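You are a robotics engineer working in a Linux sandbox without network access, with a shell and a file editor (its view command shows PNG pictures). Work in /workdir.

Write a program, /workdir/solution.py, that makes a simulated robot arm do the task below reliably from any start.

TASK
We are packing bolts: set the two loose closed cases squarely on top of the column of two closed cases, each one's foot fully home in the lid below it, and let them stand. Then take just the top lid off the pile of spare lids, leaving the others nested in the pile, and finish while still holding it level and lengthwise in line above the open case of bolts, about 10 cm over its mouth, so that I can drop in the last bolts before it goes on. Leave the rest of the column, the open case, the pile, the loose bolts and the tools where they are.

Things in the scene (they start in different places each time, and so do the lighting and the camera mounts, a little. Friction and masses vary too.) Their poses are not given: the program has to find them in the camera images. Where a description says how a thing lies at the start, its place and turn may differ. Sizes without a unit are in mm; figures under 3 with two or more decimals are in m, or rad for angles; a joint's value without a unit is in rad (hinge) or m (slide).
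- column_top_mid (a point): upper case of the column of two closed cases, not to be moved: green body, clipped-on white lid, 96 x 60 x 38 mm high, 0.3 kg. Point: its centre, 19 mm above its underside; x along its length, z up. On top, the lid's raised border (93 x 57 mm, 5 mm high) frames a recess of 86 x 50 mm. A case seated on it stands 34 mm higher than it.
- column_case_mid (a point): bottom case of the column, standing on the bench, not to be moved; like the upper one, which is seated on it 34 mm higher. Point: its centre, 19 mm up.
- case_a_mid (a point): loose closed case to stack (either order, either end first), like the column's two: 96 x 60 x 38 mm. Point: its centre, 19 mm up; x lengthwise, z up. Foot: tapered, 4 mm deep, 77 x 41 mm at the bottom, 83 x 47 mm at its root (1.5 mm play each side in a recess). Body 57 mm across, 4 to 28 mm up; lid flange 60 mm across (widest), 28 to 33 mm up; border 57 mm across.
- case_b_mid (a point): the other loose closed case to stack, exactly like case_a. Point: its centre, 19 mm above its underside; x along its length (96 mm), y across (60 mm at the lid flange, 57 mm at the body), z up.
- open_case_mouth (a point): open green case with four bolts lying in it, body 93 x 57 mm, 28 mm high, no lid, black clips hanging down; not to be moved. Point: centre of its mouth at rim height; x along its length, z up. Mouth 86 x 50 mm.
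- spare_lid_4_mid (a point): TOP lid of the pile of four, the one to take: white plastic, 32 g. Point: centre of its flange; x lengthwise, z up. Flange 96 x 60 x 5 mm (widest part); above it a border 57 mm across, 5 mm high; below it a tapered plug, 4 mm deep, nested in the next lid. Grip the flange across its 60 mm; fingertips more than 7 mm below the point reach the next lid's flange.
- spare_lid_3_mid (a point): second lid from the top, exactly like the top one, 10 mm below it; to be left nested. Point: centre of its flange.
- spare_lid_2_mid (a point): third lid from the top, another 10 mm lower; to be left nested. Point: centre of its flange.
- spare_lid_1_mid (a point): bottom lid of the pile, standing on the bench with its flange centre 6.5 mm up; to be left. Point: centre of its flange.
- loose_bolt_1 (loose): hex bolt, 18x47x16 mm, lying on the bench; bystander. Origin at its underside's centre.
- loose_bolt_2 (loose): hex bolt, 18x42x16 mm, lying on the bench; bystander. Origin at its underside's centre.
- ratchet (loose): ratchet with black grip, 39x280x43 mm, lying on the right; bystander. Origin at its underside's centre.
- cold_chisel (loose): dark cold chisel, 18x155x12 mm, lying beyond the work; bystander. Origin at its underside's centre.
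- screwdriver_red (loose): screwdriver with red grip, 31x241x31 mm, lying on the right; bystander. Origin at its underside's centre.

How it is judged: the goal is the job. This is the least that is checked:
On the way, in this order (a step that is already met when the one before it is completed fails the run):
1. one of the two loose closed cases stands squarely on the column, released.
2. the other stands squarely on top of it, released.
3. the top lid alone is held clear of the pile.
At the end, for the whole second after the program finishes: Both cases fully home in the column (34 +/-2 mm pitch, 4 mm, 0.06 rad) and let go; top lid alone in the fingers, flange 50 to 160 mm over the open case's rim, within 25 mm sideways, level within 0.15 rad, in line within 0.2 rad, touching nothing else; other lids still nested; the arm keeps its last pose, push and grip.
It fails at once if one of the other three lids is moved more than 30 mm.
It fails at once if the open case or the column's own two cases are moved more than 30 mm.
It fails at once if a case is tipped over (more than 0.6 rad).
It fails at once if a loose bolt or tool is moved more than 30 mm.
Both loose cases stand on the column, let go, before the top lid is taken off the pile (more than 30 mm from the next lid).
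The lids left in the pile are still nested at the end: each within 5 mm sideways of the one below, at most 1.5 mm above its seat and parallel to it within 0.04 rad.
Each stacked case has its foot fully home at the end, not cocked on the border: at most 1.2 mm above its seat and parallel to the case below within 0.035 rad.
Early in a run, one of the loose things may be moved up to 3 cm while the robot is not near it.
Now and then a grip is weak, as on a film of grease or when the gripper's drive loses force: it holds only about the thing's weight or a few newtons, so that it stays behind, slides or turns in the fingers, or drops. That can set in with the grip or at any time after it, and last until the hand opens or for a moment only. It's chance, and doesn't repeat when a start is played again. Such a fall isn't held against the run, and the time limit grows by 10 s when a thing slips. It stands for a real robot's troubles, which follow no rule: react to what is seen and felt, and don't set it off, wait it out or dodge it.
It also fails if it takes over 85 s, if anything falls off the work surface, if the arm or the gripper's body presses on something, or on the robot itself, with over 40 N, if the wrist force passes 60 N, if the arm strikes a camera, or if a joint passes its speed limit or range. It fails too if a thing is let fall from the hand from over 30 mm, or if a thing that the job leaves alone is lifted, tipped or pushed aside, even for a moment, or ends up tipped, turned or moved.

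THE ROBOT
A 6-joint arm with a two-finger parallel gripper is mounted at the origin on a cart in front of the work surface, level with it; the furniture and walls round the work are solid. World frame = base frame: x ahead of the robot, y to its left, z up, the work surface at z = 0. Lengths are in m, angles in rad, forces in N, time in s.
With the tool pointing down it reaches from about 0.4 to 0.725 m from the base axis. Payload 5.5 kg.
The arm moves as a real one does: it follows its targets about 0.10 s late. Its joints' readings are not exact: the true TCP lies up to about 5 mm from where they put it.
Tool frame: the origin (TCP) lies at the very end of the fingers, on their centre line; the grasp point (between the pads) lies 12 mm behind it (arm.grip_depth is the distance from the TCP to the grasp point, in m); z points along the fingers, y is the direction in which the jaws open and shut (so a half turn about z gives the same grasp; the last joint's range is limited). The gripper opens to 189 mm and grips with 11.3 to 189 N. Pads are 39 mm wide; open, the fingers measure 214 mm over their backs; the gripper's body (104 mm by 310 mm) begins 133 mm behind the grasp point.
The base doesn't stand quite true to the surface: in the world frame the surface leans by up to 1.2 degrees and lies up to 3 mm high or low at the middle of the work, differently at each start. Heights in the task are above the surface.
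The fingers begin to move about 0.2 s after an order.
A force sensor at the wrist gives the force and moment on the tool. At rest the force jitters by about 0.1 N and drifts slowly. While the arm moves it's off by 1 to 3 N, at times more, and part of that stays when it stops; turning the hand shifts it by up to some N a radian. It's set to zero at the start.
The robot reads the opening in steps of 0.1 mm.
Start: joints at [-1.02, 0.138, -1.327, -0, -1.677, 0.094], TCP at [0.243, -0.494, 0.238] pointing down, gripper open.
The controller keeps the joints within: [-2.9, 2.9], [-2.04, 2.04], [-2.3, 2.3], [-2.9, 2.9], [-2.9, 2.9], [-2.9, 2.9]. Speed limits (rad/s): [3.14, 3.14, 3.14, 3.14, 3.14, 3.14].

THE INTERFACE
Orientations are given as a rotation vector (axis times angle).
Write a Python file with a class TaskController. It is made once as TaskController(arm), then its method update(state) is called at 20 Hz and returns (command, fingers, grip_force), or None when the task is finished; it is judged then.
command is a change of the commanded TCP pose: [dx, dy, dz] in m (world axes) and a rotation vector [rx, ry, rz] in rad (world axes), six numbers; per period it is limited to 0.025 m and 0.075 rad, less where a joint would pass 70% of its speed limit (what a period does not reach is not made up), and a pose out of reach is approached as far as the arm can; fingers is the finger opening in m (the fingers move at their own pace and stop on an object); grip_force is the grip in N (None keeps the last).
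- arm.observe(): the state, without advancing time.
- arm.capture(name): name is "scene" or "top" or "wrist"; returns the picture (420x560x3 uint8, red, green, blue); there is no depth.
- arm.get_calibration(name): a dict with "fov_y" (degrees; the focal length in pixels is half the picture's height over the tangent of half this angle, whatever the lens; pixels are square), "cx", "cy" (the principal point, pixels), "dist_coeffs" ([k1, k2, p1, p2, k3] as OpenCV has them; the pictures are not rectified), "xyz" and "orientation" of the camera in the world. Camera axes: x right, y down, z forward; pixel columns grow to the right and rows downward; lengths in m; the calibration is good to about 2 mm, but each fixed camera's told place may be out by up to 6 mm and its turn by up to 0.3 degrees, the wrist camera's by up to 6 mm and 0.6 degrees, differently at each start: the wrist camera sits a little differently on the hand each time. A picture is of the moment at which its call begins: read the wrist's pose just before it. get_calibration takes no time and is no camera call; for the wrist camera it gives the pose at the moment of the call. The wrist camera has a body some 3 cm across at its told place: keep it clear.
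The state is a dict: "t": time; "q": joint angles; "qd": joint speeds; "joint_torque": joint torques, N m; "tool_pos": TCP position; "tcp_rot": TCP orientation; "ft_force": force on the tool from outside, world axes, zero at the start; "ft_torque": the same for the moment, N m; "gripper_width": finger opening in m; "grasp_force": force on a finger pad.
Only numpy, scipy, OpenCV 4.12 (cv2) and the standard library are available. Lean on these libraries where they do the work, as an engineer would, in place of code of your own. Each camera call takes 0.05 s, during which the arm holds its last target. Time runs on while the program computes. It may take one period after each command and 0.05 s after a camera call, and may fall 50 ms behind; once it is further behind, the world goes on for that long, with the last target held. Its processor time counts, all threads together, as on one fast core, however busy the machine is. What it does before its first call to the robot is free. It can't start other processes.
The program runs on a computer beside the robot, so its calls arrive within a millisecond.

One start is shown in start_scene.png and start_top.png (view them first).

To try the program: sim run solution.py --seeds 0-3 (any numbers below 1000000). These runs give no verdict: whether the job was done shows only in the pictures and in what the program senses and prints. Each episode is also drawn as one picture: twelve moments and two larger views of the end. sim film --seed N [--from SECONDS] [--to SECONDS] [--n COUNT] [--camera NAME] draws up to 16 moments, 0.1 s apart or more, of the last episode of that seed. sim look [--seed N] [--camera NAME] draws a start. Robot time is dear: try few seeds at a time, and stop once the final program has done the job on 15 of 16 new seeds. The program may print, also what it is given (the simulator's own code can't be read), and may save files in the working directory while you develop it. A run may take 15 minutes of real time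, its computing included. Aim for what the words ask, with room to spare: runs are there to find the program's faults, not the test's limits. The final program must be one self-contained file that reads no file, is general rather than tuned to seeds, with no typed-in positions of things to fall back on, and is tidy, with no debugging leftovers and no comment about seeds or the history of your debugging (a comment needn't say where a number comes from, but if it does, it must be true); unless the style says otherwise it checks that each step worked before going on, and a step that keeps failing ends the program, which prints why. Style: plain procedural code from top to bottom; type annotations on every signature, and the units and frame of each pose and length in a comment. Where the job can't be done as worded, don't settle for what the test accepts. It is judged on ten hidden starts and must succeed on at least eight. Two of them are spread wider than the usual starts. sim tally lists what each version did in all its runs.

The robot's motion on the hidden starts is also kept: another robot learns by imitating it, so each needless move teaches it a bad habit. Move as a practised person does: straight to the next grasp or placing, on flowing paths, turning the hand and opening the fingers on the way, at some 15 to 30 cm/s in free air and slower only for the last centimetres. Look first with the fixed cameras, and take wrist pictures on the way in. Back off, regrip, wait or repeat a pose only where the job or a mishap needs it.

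View /workdir/start_scene.png

View /workdir/start_top.png

```bash
cd /workdir; ls -la; sim --help; sim run --help; sim look --help; sim film --help; python3 -V; nproc
```

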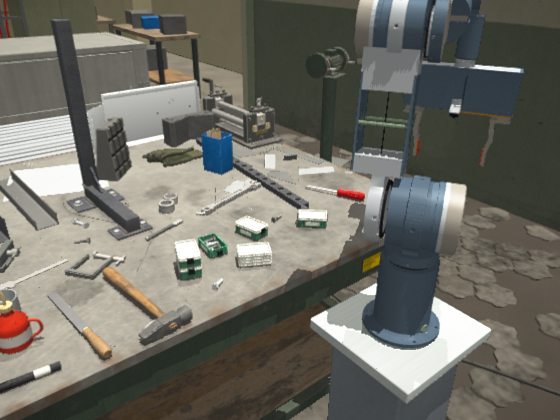

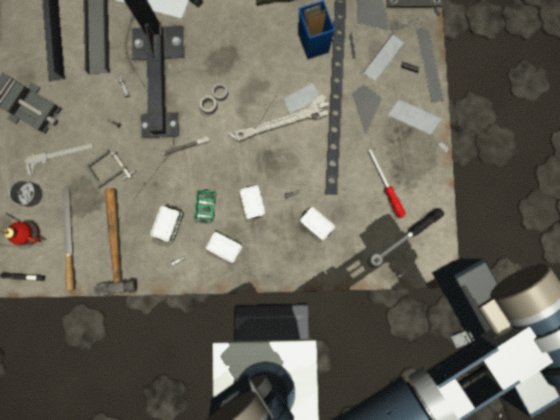

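```text
total 716
drwxr-xr-x  3 agent agent   4096 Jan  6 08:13 .
drwxr-xr-x 23 root  root    4096 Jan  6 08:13 ..
drwxr-xr-x  2 agent agent   4096 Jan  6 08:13 pics
-rw-r--r--  1 agent agent 344420 Jan  1  1970 start_scene.png
-rw-r--r--  1 agent agent 370668 Jan  1  1970 start_top.png
usage: sim [-h] {run,look,film,tally} ...

positional arguments:
  {run,look,film,tally}

options:
  -h, --help            show this help message and exit
usage: sim run [-h] [--seeds SEEDS] [--film] program

positional arguments:
  program

options:
  -h, --help     show this help message and exit
  --seeds SEEDS
  --film
usage: sim look [-h] [--seed SEED] [--camera CAMERA]

options:
  -h, --help       show this help message and exit
  --seed SEED
  --camera CAMERA
usage: sim film [-h] [--seed SEED] [--from START] [--to STOP] [--n N]
                [--camera CAMERA]

options:
  -h, --help       show this help message and exit
  --seed SEED
  --from START
  --to STOP
  --n N
  --camera CAMERA
Python 3.13.15
4
```

```bash
cd /workdir; mkdir -p dev; cat > dev/probe.py <<'E'
import numpy as np, cv2, pickle, time
class TaskController:
    def __init__(s, arm):
        s.arm=arm
        print([a for a in dir(arm) if not a.startswith('_')], arm.grip_depth)
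        st=arm.observe(); print(st)
        d={'st':st}
        for n in ('scene','top','wrist'):
            c=arm.get_calibration(n); print(n,c)
            d[n]=(arm.capture(n),c)
        pickle.dump(d,open('/workdir/dev/p_%d.pkl'%int(time.time()*1000),'wb'))
    def update(s,st): return None
E
sim run dev/probe.py --seeds 0-1; ls dev pics; sim look --seed 2 --camera wrist; sim look --seed 2; sim tally
```

```text
seed 0: ran (1.45 s)
  peaks (forces smoothed over 0.04 s; joint_speed as a share of its limit): {'wrist_N': 0.04, 'joint_speed': 0.0}
  printed:
    ['IKError', 'capture', 'get_calibration', 'grip_depth', 'observe'] 0.0115
    {'t': 0.0, 'q': array([-1.02040396e+00,  1.37969871e-01, -1.32779648e+00,  1.14017836e-04,
           -1.67670709e+00,  9.35809580e-02]), 'qd': array([ 7.65627667e-04, -4.61435314e-04, -9.72178213e-04, -5.98197964e-04,
           -1.69880345e-03, -7.33927517e-06]), 'joint_torque': array([-3.53620849e-01, -6.93643673e+01,  4.98508125e+01, -3.36651335e+00,
            1.40196707e-01,  1.51911183e-03]), 'tool_pos': array([ 0.24256057, -0.49341174,  0.23804362]), 'tcp_rot': array([-2.66632677e+00,  1.66047999e+00,  1.15782602e-03]), 'ft_force': array([0., 0., 0.]), 'ft_torque': array([-4.76335004e-05, -6.70218568e-04,  4.05422182e-04]), 'grasp_force': 0.0, 'gripper_width': 0.188486}
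    scene {'fov_y': 46.91917340689183, 'cx': 285.4523720849737, 'cy': 210.11653814776975, 'dist_coeffs': array([0.01801572, 0.        , 0.        , 0.        , 0.        ]), 'xyz': array([-0.54629972,  0.8030764 ,  0.76876498]), 'orientation': array([-0.96016308,  2.14092294, -1.28591837])}
    top {'fov_y': 51.14609828075721, 'cx': 288.2204982562571, 'cy': 205.4307399800002, 'dist_coeffs': array([-0.03518512,  0.        ,  0.        ,  0.        ,  0.        ]), 'xyz': array([ 0.44778689, -0.0604571 ,  1.37544202]), 'orientation': array([-2.17651054,  2.17155665, -0.08080831])}
    wrist {'fov_y': 63.94592631157079, 'cx': 283.9081048321394, 'cy': 210.4037737947932, 'dist_coeffs': array([0.02376507, 0.        , 0.        , 0.        , 0.        ]), 'xyz': array([ 0.26296728, -0.58380215,  0.48320961]), 'orientation': array([ 0.69119315, -2.98229108, -0.37916477])}
seed 1: ran (1.45 s)
  peaks (forces smoothed over 0.04 s; joint_speed as a share of its limit): {'wrist_N': 0.04, 'joint_speed': 0.0}
  printed:
    ['IKError', 'capture', 'get_calibration', 'grip_depth', 'observe'] 0.0115
    {'t': 0.0, 'q': array([-1.02040565e+00,  1.37978870e-01, -1.32780871e+00,  9.70011881e-05,
           -1.67670344e+00,  9.36044392e-02]), 'qd': array([-0.00024814,  0.00022497, -0.00104352,  0.00013011,  0.00158179,
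            0.00145665]), 'joint_torque': array([ 7.61219567e-01, -6.95193071e+01,  4.98359615e+01, -3.11640407e+00,
            1.26283277e-01,  3.60276578e-03]), 'tool_pos': array([ 0.24255074, -0.49341291,  0.2380337 ]), 'tcp_rot': array([-2.66631056e+00,  1.66051979e+00,  1.19440969e-03]), 'ft_force': array([0., 0., 0.]), 'ft_torque': array([0.00776821, 0.00517851, 0.00292715]), 'grasp_force': 0.0, 'gripper_width': 0.188486}
    scene {'fov_y': 46.91917340689183, 'cx': 285.4523720849737, 'cy': 210.11653814776975, 'dist_coeffs': array([0.01801572, 0.        , 0.        , 0.        , 0.        ]), 'xyz': array([-0.51769193,  0.83080125,  0.77531728]), 'orientation': array([-1.02523198,  2.12545826, -1.2973498 ])}
    top {'fov_y': 51.14609828075721, 'cx': 288.2204982562571, 'cy': 205.4307399800002, 'dist_coeffs': array([-0.03518512,  0.        ,  0.        ,  0.        ,  0.        ]), 'xyz': array([ 0.46975466, -0.05433787,  1.36946656]), 'orientation': array([-2.182154  ,  2.22409522, -0.05544946])}
    wrist {'fov_y': 63.94592631157079, 'cx': 283.9081048321394, 'cy': 210.4037737947932, 'dist_coeffs': array([0.02376507, 0.        , 0.        , 0.        , 0.        ]), 'xyz': array([ 0.26295465, -0.58380816,  0.48320707]), 'orientation': array([ 0.69117369, -2.98228975, -0.37915983])}
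2 run
dev:
p_1799223294423.pkl
p_1799223294434.pkl
probe.py

pics:
picture: /workdir/pics/look_1.png
picture: /workdir/pics/look_2.png
version 1, dev/probe.py: 2 runs, on seeds 0-1; peak wrist force 0 N, highest fall 0 mm, largest shift of a thing to be left alone 0 mm
The program as it stands hasn't run.
```

```bash
cd /workdir; for s in 3 4 5 6 7 8; do sim look --seed $s --camera top;  sim look --seed $s --camera scene; done; python3 -c "
import cv2,glob
for f in sorted(glob.glob('pics/*')): print(f,cv2.imread(f).shape)
import pickle,numpy as np
for i,f in enumerate(sorted(glob.glob('dev/p_*'))):
    d=pickle.load(open(f,'rb'))
    a=cv2.resize(d['top'][0][140:310,120:400,::-1],None,fx=4,fy=4,interpolation=cv2.INTER_CUBIC)
    b=cv2.resize(d['scene'][0][160:330,120:400,::-1],None,fx=4,fy=4,interpolation=cv2.INTER_CUBIC)
    cv2.imwrite('dev/z%d.png'%i,np.vstack([a,b]))
"
```

View /workdir/pics/look_1.png

View /workdir/dev/z0.png

```text
picture: /workdir/pics/look_3.png
picture: /workdir/pics/look_4.png
picture: /workdir/pics/look_5.png
picture: /workdir/pics/look_6.png
picture: /workdir/pics/look_7.png
picture: /workdir/pics/look_8.png
picture: /workdir/pics/look_9.png
picture: /workdir/pics/look_10.png
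picture: /workdir/pics/look_11.png
picture: /workdir/pics/look_12.png
picture: /workdir/pics/look_13.png
picture: /workdir/pics/look_14.png
pics/look_1.png (420, 560, 3)
pics/look_10.png (420, 560, 3)
pics/look_11.png (420, 560, 3)
pics/look_12.png (420, 560, 3)
pics/look_13.png (420, 560, 3)
pics/look_14.png (420, 560, 3)
pics/look_2.png (420, 560, 3)
pics/look_3.png (420, 560, 3)
pics/look_4.png (420, 560, 3)
pics/look_5.png (420, 560, 3)
pics/look_6.png (420, 560, 3)
pics/look_7.png (420, 560, 3)
pics/look_8.png (420, 560, 3)
pics/look_9.png (420, 560, 3)
```

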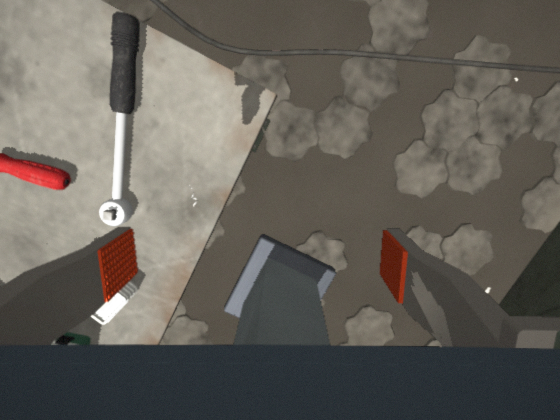

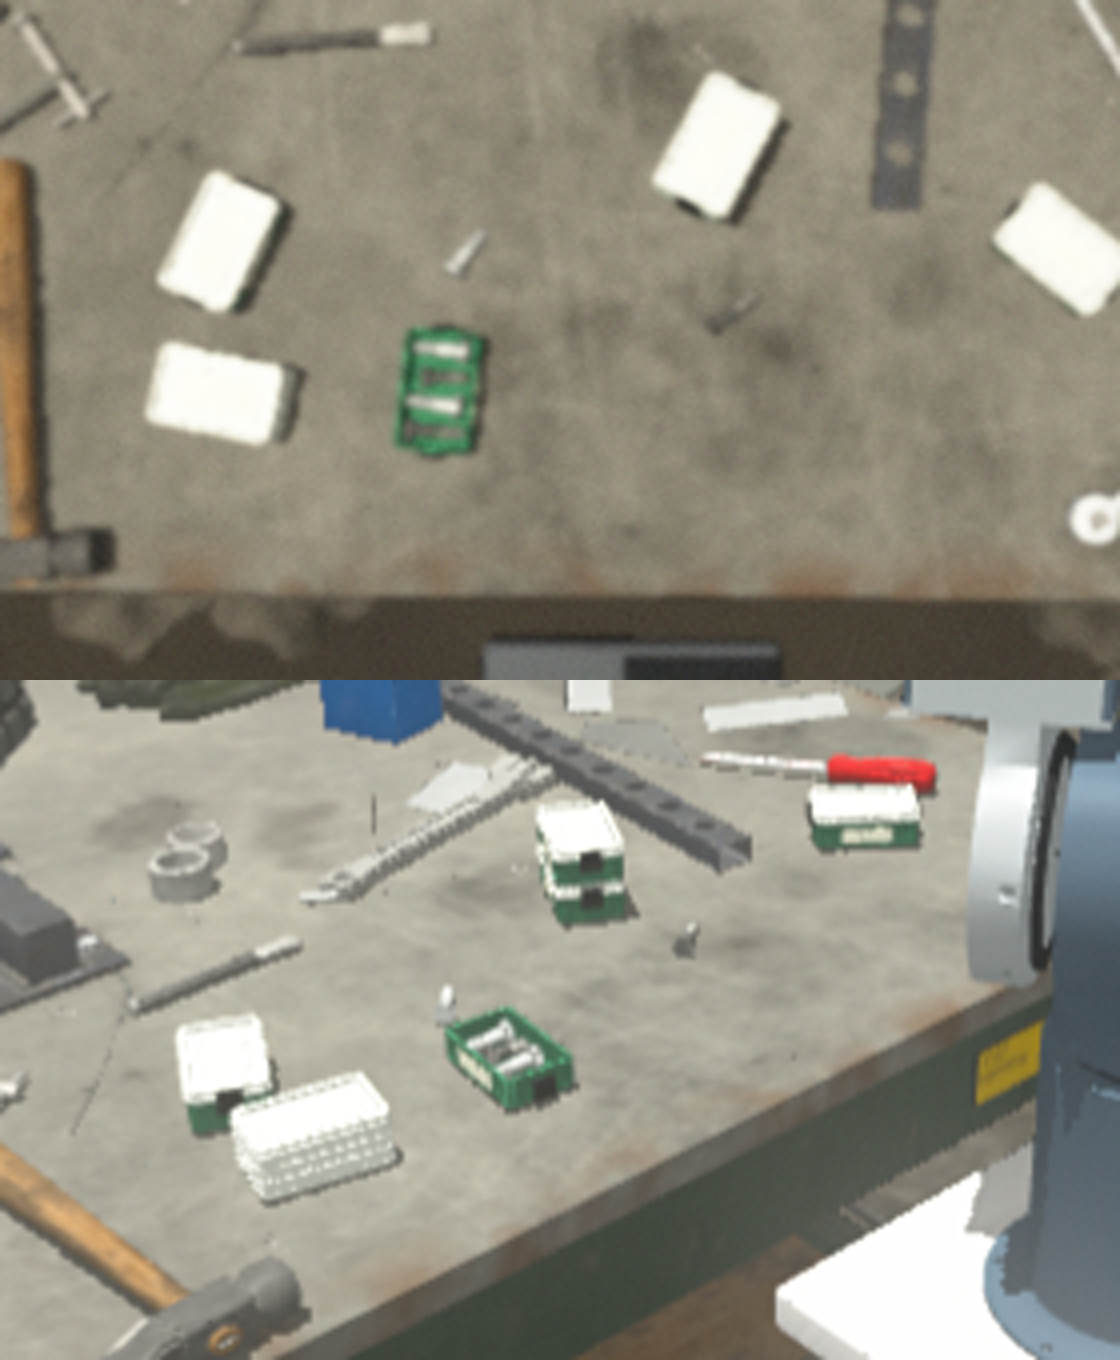

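```bash
cd /workdir; python3 -c "
import cv2,numpy as np
r=[np.hstack([cv2.imread('pics/look_%d.png'%j) for j in (i,i+1,i+2,i+3)]) for i in (3,7,11)]
cv2.imwrite('dev/m.png',np.vstack(r))
"
```

View /workdir/dev/m.png

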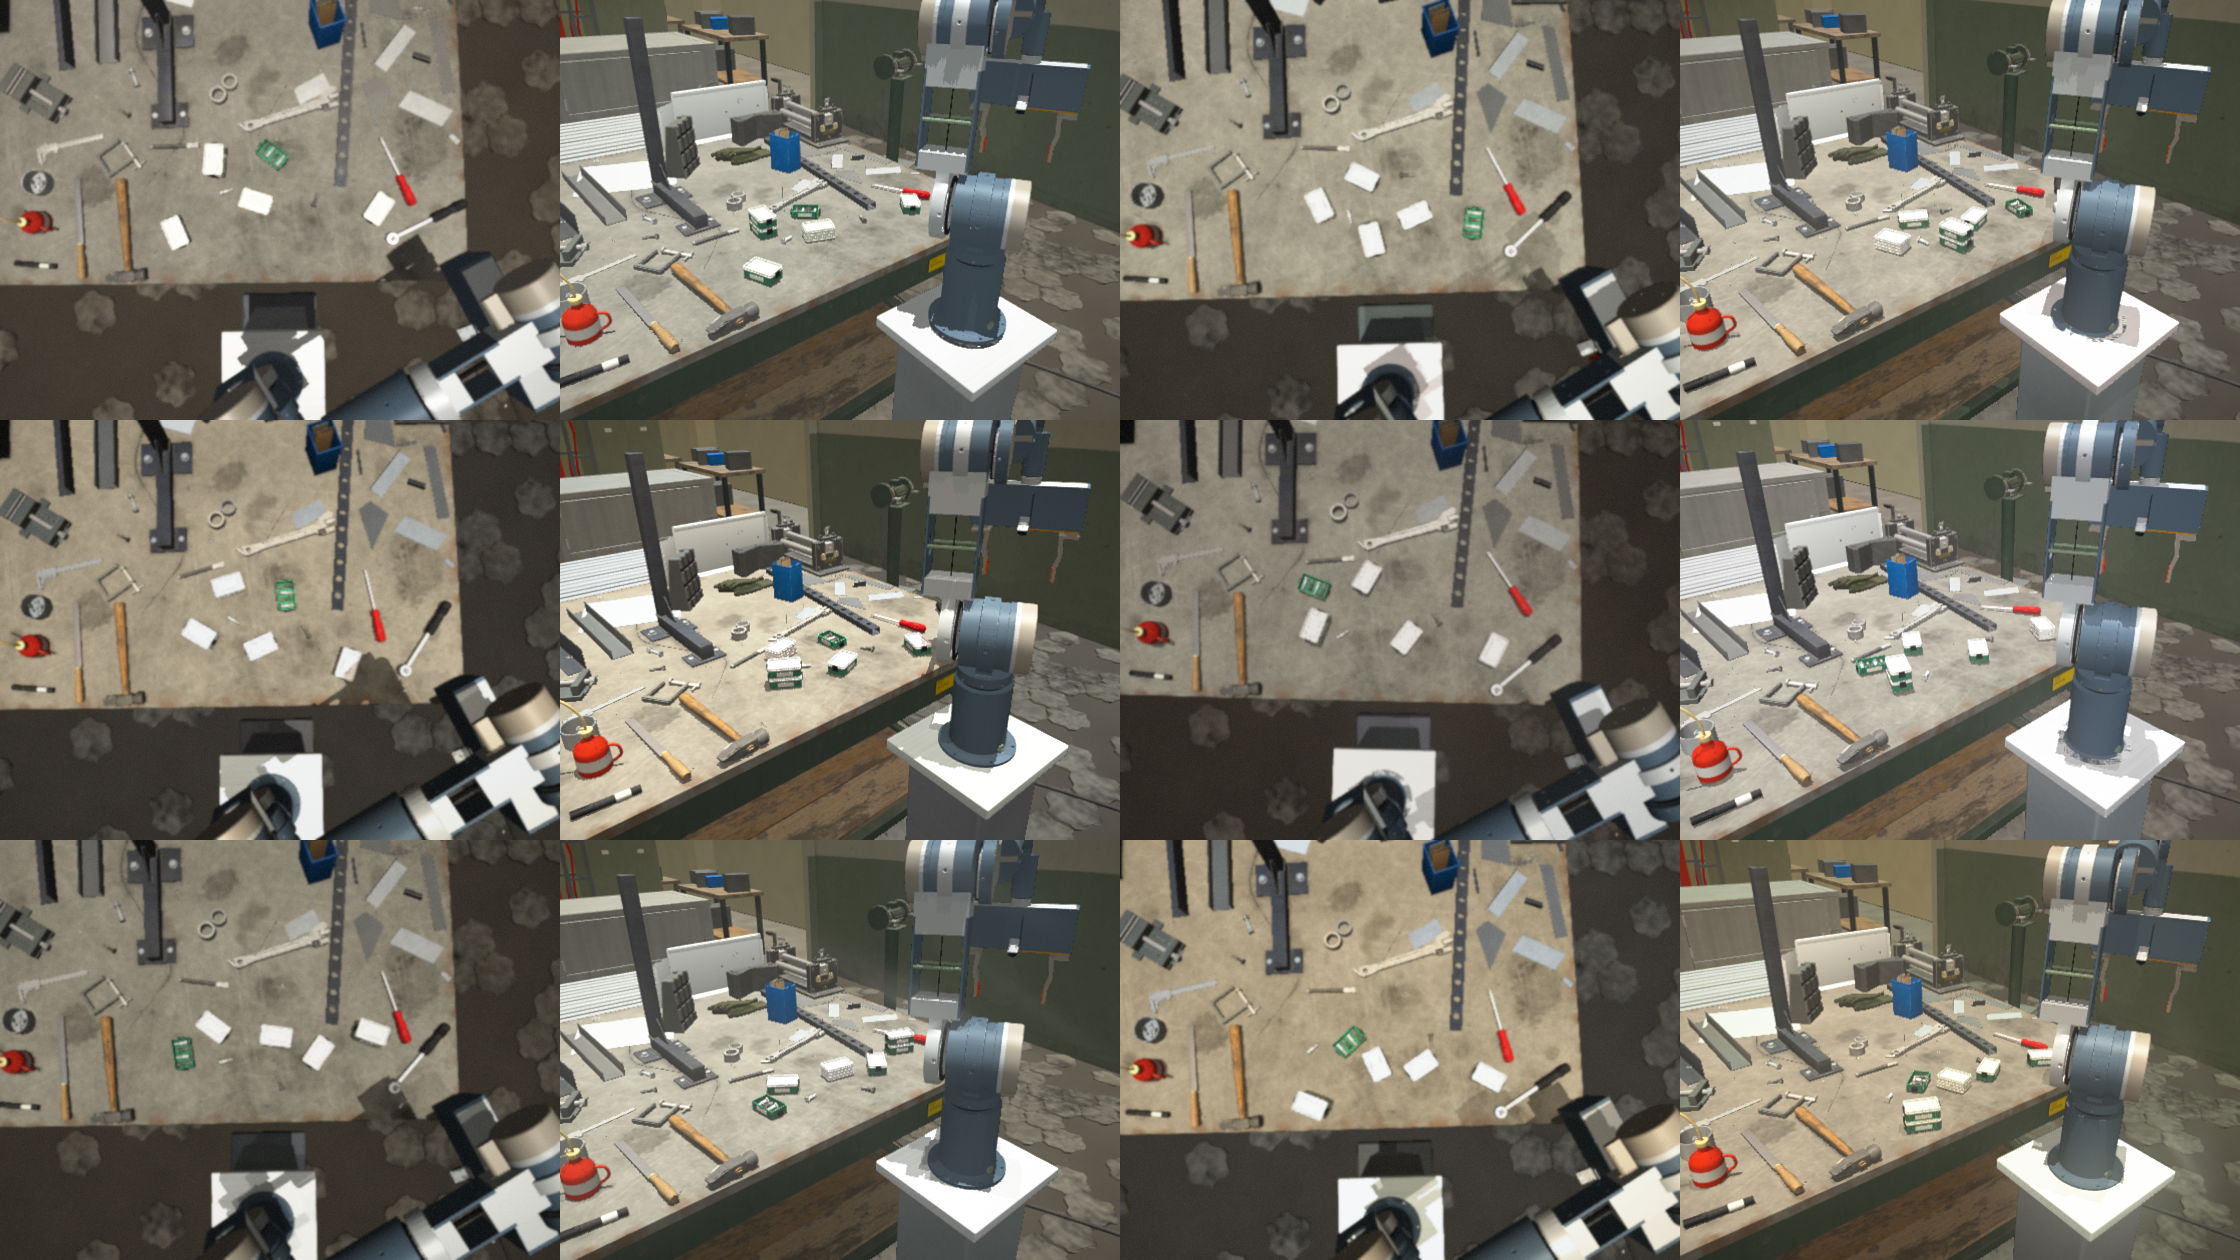

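```bash
cd /workdir; cat > dev/t1.py <<'E'
import cv2,glob,pickle,numpy as np
from scipy.spatial.transform import Rotation as Ro
np.set_printoptions(precision=4,suppress=True)
ws=[]
for f in sorted(glob.glob('dev/p_*')):
    d=pickle.load(open(f,'rb')); st=d['st']; c=d['wrist'][1]
    R=Ro.from_rotvec(st['tcp_rot']).as_matrix(); Rc=Ro.from_rotvec(c['orientation']).as_matrix()
    print(R, R.T@(c['xyz']-st['tool_pos']), R.T@Rc)
    ws.append(cv2.resize(d['wrist'][0][200:350,60:460,::-1],None,fx=4,fy=4,interpolation=cv2.INTER_NEAREST))
    im,c=d['top']; m=im.min(2)
    n,l,s,ce=cv2.connectedComponentsWithStats((m>205).astype('uint8'))
    K=np.array([[210/np.tan(np.radians(c['fov_y']/2)),0,c['cx']],[0,210/np.tan(np.radians(c['fov_y']/2)),c['cy']],[0,0,1]])
    for i in range(1,n):
        if 400<s[i,4]<900:
            p=cv2.undistortPoints(np.argwhere(l==i)[:,::-1].astype(float)[:,None],K,c['dist_coeffs'])[:,0]
            r=np.c_[p,np.ones(len(p))]@Ro.from_rotvec(c['orientation']).as_matrix().T
            w=c['xyz']+r*((0.038-c['xyz'][2])/r[:,2:])
            e,v=np.linalg.eigh(np.cov(w[:,:2].T))
            print(s[i,4],w.mean(0),np.sqrt(12*e),np.arctan2(v[1,1],v[0,1]))
cv2.imwrite('dev/m.png',np.vstack(ws))
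E
python3 dev/t1.py
```

View /workdir/dev/m.png

```text
[[ 0.4411 -0.8975 -0.0004]
 [-0.8975 -0.4411  0.0008]
 [-0.0009 -0.     -1.    ]] [ 0.0899  0.0215 -0.2452] [[-0.0013 -0.9684 -0.2494]
 [ 1.     -0.0013 -0.0004]
 [ 0.0001 -0.2494  0.9684]]
588 [ 0.6521 -0.0796  0.038 ] [0.0593 0.0948] 2.641547002408462
543 [0.5764 0.3032 0.038 ] [0.0561 0.0927] 2.723865866873496
555 [ 0.5715 -0.3457  0.038 ] [0.0569 0.0914] 0.8808734028718954
582 [0.4598 0.3033 0.038 ] [0.0587 0.0925] 1.3742623220177157
609 [-0.0516 -0.5372  0.038 ] [0.0578 0.1106] 1.738414135009592
[[ 0.4411 -0.8975 -0.0004]
 [-0.8975 -0.4411  0.0008]
 [-0.0009 -0.     -1.    ]] [ 0.0899  0.0216 -0.2453] [[-0.0013 -0.9684 -0.2493]
 [ 1.     -0.0013 -0.0004]
 [ 0.0001 -0.2493  0.9684]]
489 [ 0.6792 -0.0197  0.038 ] [0.0524 0.0874] 2.521752882312554
487 [0.5702 0.1811 0.038 ] [0.0518 0.0875] 1.90604471968121
544 [ 0.5368 -0.1133  0.038 ] [0.0562 0.0895] 1.6658549305692447
495 [0.4047 0.2505 0.038 ] [0.0521 0.0867] 1.3317198775407544
752 [-0.0538 -0.1113  0.038 ] [0.0658 0.1101] 3.036463289854912
```

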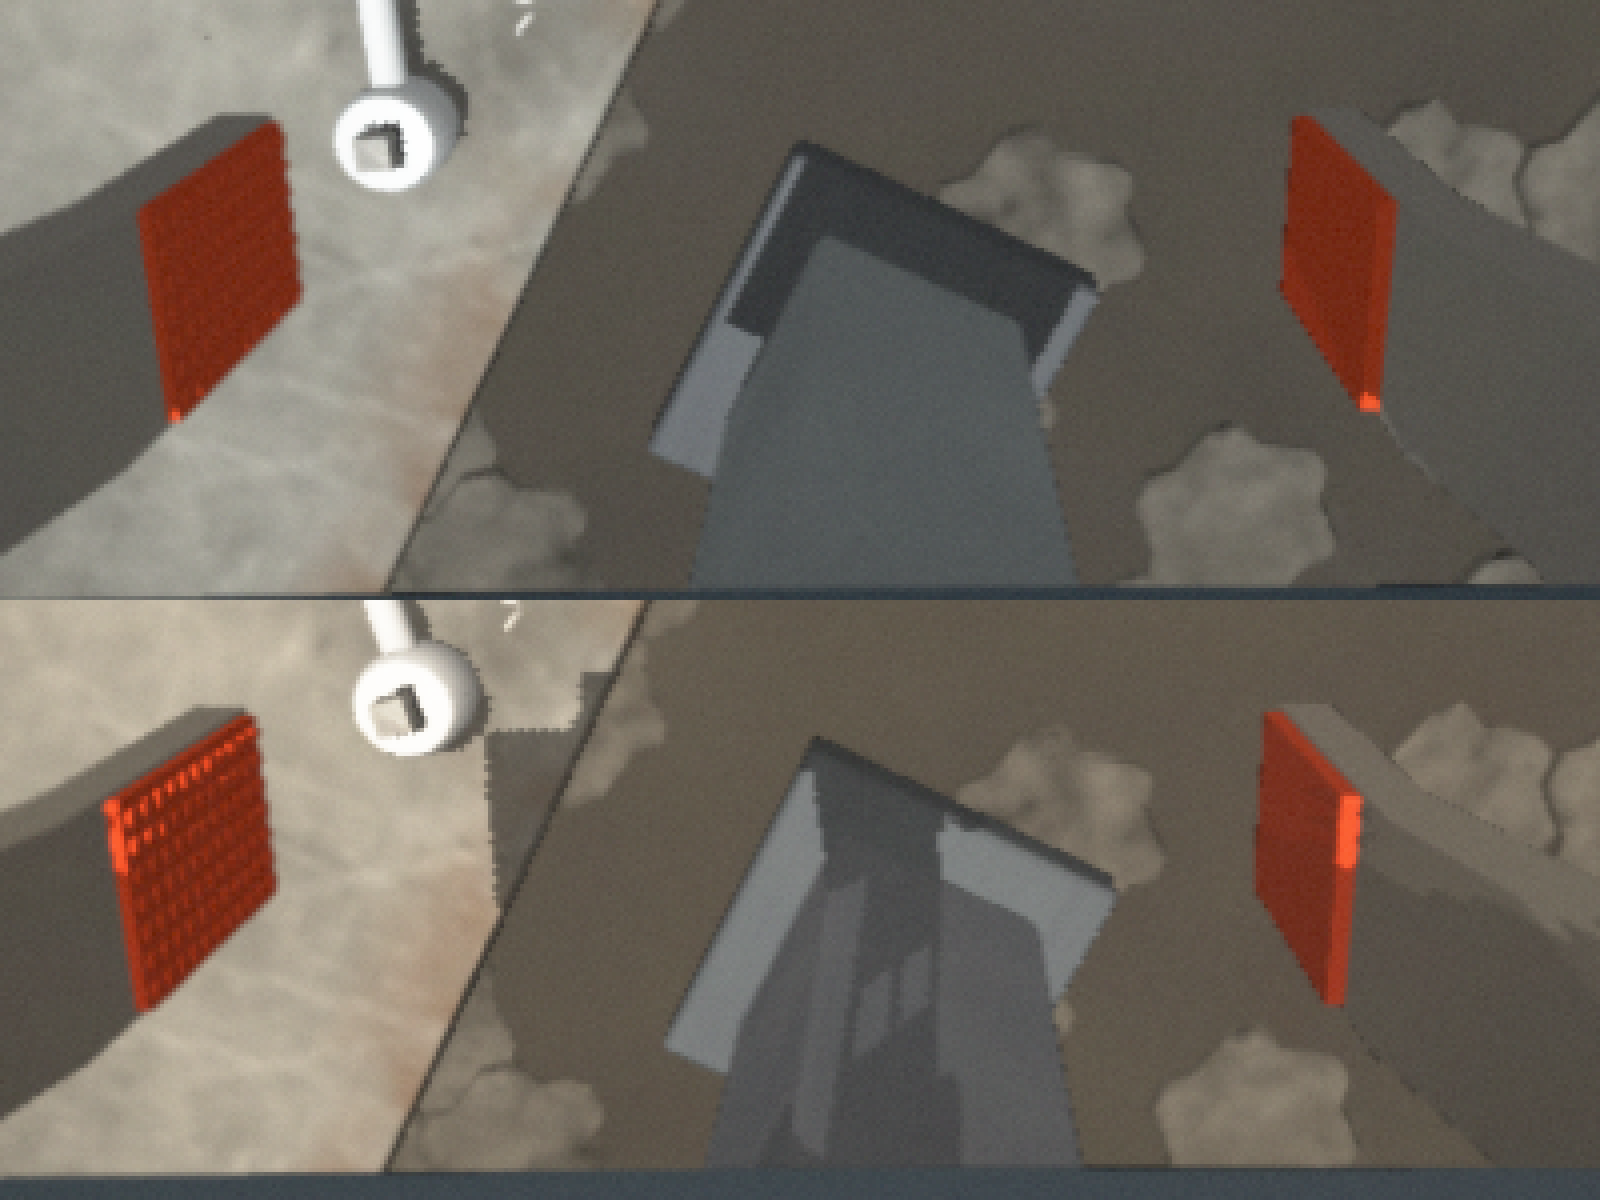

